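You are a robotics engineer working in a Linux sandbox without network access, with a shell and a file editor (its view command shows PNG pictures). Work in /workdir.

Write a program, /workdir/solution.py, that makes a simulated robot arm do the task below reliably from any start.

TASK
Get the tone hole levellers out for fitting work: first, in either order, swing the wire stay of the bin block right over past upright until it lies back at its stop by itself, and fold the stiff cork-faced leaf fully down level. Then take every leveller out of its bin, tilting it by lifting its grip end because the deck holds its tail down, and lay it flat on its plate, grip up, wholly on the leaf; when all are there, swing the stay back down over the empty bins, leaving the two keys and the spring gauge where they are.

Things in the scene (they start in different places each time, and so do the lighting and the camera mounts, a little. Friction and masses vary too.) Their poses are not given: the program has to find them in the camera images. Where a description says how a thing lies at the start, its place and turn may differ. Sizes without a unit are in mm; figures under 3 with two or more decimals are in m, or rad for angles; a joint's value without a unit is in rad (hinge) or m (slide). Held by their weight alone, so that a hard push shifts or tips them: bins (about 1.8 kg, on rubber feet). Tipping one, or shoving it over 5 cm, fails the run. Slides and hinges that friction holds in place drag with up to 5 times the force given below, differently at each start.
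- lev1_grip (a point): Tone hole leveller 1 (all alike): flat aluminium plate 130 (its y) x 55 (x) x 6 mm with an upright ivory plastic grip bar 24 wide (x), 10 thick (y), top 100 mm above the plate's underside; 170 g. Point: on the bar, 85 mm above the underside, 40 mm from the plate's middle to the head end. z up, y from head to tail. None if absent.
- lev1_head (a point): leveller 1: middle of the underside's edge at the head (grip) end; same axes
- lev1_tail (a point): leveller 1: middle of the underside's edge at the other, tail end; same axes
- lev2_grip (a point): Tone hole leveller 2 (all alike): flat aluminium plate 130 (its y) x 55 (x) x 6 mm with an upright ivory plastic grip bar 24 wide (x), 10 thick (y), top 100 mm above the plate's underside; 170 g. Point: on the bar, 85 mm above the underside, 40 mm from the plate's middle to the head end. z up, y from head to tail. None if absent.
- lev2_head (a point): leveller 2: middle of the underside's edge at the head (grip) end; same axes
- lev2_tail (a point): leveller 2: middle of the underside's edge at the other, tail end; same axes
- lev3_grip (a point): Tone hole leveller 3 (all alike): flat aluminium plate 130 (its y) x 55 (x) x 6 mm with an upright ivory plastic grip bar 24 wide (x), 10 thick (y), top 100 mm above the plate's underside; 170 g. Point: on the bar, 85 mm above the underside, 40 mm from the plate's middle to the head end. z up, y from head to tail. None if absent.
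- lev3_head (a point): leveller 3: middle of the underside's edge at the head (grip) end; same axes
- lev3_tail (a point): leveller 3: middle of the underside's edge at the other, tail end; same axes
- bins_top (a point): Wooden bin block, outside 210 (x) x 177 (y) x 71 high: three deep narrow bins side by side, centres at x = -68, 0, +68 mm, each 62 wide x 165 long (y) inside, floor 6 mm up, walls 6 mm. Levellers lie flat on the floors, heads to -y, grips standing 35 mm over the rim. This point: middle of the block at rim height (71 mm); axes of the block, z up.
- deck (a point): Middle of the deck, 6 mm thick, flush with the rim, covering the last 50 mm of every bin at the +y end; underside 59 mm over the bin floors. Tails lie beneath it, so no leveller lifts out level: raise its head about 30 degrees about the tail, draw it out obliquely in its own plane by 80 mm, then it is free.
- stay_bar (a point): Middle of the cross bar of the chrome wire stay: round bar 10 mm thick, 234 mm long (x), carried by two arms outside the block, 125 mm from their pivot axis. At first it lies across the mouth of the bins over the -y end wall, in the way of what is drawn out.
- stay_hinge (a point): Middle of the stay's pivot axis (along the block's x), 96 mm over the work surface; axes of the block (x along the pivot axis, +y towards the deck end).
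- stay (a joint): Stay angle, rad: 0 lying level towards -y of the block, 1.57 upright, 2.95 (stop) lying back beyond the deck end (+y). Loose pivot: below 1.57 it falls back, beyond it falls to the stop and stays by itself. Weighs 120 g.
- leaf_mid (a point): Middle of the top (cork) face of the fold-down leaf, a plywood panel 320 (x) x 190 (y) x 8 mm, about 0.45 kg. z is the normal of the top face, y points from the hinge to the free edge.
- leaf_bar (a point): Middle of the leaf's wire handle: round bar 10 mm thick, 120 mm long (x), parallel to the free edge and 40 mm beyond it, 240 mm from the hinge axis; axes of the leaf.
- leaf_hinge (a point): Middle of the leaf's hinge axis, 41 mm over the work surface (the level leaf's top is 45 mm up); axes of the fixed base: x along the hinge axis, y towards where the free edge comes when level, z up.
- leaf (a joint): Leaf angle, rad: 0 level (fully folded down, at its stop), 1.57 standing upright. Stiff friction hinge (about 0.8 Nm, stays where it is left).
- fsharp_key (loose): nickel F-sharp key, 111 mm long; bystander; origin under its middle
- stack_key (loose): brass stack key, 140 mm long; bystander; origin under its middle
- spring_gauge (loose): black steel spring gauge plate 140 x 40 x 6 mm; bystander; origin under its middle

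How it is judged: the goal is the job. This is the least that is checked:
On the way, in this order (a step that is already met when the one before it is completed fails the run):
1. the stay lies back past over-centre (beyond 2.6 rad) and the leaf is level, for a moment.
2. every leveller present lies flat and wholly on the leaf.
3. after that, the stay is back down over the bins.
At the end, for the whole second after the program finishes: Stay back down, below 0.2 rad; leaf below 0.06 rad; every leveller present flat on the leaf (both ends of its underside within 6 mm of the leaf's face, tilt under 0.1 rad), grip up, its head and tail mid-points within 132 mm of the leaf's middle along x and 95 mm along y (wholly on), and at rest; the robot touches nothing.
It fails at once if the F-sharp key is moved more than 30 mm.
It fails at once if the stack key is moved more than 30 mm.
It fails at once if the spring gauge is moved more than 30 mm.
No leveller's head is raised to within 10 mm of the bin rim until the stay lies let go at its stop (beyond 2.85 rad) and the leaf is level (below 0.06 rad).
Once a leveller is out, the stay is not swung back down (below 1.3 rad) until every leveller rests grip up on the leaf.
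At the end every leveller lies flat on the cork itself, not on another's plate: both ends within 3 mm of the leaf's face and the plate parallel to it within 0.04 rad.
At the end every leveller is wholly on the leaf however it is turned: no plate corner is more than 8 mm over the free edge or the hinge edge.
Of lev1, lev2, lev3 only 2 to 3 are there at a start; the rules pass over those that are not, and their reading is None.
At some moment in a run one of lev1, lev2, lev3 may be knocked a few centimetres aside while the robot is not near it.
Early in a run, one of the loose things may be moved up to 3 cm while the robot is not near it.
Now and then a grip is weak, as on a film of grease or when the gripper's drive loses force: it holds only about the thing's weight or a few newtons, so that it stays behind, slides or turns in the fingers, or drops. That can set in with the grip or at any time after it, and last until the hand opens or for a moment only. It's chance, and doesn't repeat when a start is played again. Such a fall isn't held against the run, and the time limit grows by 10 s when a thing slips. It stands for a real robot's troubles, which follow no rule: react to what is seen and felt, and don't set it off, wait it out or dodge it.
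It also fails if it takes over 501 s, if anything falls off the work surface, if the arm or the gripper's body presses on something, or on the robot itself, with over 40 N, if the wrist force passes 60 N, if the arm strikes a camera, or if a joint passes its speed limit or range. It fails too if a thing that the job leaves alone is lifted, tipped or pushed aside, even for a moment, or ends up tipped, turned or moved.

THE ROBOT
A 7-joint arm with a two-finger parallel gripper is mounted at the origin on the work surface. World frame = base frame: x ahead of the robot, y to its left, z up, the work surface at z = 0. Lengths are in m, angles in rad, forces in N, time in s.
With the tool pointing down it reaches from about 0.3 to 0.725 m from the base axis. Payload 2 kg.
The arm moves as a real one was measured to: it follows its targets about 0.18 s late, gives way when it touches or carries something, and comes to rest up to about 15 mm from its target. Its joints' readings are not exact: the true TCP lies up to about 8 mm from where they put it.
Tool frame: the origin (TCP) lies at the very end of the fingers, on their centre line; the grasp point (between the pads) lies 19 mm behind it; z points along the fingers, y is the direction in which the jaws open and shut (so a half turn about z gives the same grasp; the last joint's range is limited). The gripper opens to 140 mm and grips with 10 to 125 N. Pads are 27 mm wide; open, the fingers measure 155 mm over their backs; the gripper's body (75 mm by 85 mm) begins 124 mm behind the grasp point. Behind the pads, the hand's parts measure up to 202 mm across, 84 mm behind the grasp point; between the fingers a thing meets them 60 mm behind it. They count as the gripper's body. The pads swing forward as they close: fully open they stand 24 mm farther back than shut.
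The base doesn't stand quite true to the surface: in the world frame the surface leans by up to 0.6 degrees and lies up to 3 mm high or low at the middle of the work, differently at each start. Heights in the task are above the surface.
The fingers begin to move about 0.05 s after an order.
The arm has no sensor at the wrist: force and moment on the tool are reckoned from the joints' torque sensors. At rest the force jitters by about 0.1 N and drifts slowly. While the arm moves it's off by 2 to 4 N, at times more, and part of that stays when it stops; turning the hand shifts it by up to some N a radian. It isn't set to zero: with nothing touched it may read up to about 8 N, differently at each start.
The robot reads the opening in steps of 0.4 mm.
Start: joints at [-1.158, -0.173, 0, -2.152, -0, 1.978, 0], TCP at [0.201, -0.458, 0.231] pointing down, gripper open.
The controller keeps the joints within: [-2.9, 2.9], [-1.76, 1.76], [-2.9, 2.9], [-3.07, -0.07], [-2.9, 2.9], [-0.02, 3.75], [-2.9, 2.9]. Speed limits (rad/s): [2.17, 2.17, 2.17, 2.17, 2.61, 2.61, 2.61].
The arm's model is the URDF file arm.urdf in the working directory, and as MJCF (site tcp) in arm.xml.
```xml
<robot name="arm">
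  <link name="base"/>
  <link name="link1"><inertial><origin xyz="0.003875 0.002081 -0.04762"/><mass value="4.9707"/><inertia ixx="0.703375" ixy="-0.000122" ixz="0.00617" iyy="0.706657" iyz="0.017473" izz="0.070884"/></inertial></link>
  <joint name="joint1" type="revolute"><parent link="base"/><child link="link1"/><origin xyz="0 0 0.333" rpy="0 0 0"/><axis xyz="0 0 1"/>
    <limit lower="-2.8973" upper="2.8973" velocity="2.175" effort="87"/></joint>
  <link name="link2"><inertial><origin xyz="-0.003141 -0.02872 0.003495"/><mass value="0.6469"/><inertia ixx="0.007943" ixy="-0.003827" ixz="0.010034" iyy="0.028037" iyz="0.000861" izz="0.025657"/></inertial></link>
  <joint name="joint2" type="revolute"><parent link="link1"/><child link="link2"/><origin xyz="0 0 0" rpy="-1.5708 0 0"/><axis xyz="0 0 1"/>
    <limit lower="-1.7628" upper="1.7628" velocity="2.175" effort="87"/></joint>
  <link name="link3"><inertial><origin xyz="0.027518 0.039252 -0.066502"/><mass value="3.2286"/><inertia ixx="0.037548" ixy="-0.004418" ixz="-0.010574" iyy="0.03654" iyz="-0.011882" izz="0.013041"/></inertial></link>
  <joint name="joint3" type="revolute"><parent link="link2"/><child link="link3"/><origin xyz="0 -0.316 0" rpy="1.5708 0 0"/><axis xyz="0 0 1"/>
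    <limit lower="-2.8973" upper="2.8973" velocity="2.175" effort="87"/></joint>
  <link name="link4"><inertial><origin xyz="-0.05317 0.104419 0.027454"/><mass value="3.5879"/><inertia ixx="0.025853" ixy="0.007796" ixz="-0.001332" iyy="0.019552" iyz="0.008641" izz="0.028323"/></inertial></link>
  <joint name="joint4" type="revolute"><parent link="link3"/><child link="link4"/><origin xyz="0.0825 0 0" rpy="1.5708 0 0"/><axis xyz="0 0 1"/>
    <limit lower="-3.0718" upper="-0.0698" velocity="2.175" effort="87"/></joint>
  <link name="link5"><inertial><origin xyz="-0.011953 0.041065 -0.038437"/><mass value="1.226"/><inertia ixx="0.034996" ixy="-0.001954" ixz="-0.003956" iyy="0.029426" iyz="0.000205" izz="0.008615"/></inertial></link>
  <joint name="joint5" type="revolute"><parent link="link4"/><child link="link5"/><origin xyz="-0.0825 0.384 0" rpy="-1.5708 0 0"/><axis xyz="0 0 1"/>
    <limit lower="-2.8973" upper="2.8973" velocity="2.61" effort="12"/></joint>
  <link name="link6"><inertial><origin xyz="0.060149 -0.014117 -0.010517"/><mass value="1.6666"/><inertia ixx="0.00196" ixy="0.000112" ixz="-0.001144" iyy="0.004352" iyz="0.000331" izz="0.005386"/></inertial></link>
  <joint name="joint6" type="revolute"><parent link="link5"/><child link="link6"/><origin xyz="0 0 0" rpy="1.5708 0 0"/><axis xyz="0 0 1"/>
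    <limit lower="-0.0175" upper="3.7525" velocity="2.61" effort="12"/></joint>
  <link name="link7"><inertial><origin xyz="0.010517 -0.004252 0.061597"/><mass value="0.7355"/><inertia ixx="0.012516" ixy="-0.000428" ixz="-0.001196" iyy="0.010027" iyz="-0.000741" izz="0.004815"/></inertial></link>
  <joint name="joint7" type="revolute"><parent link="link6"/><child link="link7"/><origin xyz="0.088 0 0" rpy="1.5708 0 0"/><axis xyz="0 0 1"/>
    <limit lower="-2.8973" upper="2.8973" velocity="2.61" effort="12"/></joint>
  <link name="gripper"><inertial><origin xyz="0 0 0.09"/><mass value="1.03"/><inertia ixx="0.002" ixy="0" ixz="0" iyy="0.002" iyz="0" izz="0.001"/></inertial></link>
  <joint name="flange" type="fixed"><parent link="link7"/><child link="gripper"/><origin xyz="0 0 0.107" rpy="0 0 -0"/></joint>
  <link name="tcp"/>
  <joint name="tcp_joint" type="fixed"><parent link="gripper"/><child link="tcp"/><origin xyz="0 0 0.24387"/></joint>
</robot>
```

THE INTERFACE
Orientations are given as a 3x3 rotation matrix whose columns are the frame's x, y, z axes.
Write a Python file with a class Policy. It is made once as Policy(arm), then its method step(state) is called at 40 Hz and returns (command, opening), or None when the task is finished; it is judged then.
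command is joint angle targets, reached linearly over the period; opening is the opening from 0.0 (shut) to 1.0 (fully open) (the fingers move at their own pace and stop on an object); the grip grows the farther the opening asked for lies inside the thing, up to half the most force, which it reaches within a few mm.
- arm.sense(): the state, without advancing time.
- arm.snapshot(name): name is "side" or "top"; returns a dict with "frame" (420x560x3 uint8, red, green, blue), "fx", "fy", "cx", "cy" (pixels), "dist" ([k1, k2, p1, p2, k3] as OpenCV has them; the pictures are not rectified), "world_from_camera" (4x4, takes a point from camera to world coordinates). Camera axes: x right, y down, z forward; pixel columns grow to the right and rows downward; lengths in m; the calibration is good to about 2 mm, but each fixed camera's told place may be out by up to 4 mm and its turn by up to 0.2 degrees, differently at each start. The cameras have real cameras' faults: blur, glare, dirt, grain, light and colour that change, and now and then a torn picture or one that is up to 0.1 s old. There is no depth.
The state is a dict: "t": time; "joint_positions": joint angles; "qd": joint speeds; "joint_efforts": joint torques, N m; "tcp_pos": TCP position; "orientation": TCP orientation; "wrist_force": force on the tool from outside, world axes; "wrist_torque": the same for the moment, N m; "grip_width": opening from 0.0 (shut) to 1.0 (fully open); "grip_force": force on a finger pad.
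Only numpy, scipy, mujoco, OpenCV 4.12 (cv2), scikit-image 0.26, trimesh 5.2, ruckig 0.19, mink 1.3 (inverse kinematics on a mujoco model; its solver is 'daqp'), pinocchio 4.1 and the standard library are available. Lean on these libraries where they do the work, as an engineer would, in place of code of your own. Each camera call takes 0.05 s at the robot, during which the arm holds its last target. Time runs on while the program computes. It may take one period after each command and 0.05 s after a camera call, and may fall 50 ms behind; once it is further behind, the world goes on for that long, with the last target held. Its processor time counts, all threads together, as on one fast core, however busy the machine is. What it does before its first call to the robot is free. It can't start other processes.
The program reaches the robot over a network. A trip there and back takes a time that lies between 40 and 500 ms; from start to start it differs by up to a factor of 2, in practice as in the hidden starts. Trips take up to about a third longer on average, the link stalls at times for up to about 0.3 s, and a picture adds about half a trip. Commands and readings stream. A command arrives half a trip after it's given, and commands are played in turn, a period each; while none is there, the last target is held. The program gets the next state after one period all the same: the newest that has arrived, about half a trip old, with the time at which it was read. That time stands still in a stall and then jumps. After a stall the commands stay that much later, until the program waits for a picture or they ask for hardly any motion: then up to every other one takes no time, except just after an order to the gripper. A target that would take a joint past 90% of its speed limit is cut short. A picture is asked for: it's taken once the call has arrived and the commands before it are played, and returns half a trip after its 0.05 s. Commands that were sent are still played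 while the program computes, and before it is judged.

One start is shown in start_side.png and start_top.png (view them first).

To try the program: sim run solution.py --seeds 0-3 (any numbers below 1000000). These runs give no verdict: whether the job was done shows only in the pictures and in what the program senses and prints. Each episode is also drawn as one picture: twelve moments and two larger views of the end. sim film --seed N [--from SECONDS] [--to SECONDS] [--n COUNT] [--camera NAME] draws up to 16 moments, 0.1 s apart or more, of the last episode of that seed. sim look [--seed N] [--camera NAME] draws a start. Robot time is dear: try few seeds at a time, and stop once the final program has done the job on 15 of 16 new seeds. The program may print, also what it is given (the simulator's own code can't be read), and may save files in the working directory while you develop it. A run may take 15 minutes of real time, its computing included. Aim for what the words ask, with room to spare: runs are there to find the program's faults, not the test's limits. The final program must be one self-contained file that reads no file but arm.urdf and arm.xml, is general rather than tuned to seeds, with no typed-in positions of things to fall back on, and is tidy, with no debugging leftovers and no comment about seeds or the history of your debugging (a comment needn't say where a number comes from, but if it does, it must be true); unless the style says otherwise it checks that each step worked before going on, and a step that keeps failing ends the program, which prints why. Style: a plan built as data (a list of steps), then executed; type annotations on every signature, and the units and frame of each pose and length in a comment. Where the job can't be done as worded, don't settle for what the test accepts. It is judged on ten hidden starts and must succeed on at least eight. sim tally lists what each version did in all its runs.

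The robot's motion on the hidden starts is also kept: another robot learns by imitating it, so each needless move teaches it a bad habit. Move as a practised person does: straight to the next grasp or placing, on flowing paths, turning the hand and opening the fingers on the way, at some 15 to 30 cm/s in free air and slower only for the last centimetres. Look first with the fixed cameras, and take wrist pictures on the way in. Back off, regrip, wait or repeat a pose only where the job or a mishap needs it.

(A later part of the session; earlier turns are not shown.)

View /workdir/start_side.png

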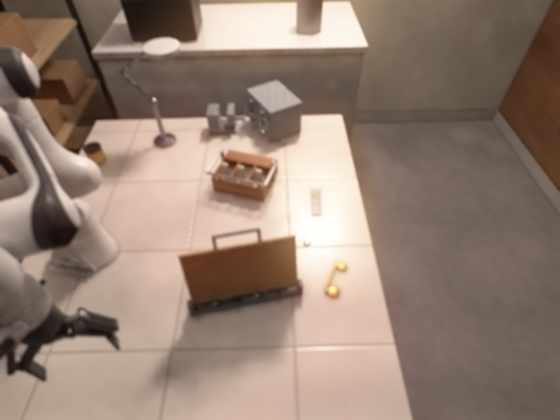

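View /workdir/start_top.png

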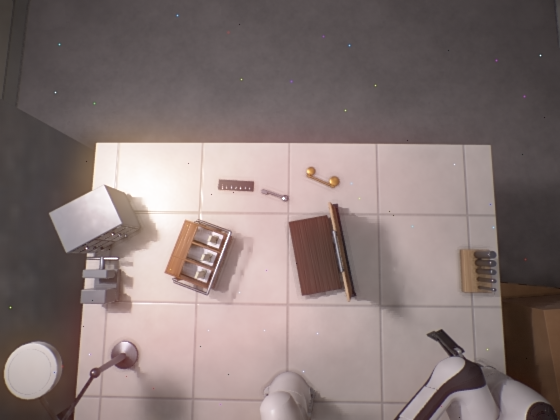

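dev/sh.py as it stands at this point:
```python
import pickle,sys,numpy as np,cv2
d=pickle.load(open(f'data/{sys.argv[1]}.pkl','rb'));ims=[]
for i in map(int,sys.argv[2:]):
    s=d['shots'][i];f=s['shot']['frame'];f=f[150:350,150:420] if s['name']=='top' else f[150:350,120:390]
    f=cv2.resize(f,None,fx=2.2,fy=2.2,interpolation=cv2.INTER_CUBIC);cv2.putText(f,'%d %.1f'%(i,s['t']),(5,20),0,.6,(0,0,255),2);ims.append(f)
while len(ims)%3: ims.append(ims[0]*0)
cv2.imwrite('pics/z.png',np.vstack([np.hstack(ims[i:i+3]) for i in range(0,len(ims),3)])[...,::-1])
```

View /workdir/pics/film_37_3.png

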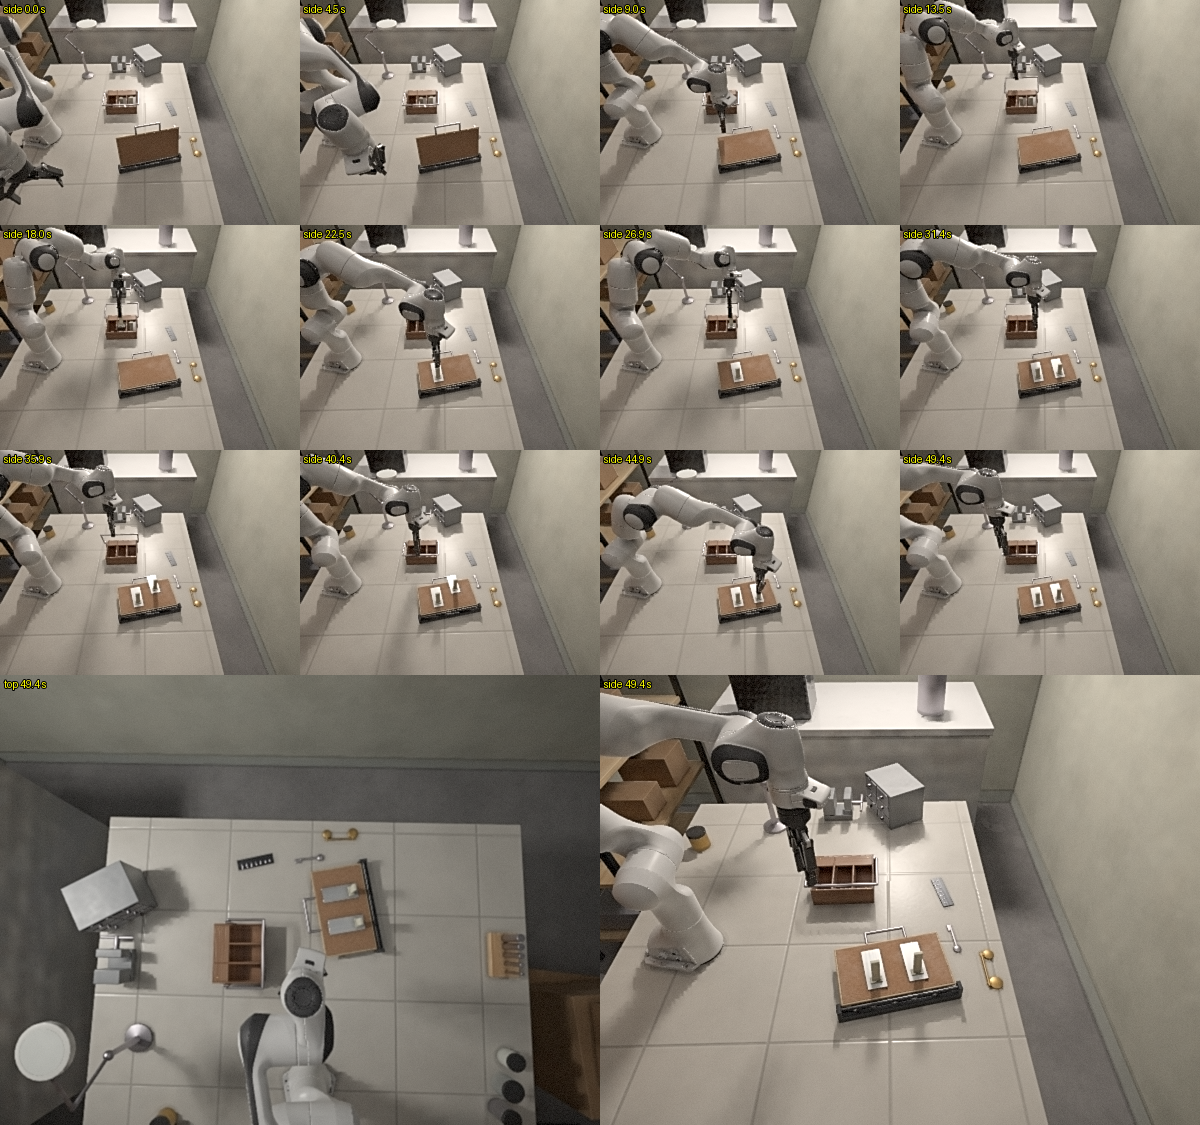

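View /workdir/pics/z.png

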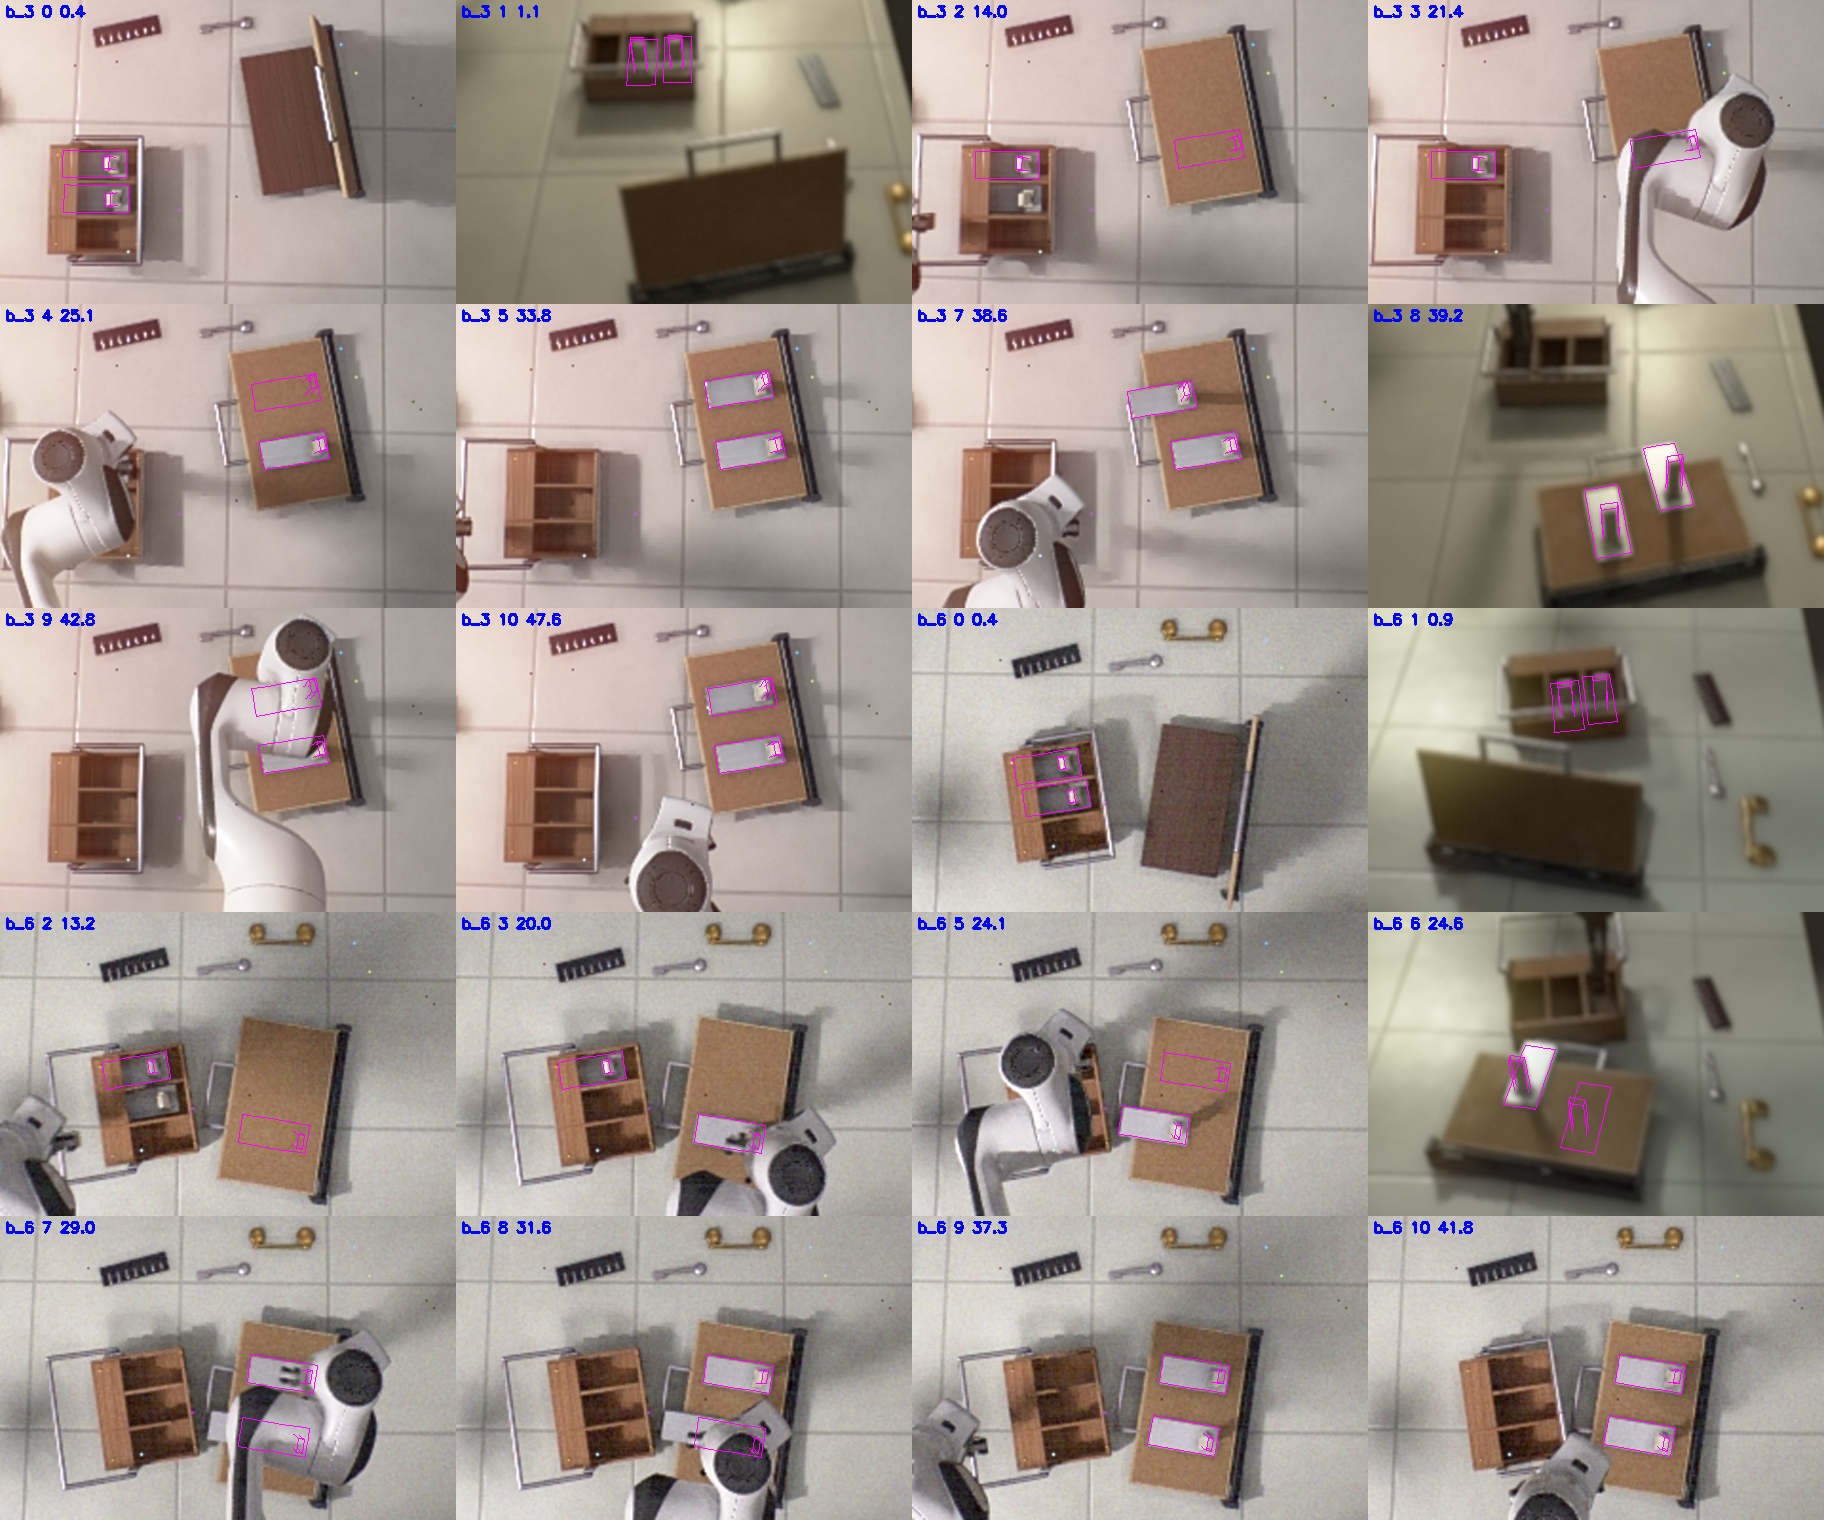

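```bash
cd /workdir; sim film --seed 3 --from 33.4 --to 36.4 --n 12 --camera side;  sim film --seed 2 --from 51.2 --to 54.2 --n 12 --camera side; ls -t pics | head -2 | tac | xargs -I{} echo pics/{} > dev/two; python3 -c "
import cv2,numpy as np
cv2.imwrite('pics/z.png',np.vstack([cv2.imread(f) for f in open('dev/two').read().split()]))"
```

View /workdir/pics/z.png

```text
picture: /workdir/pics/part_0_3.png
picture: /workdir/pics/part_1_2.png
```

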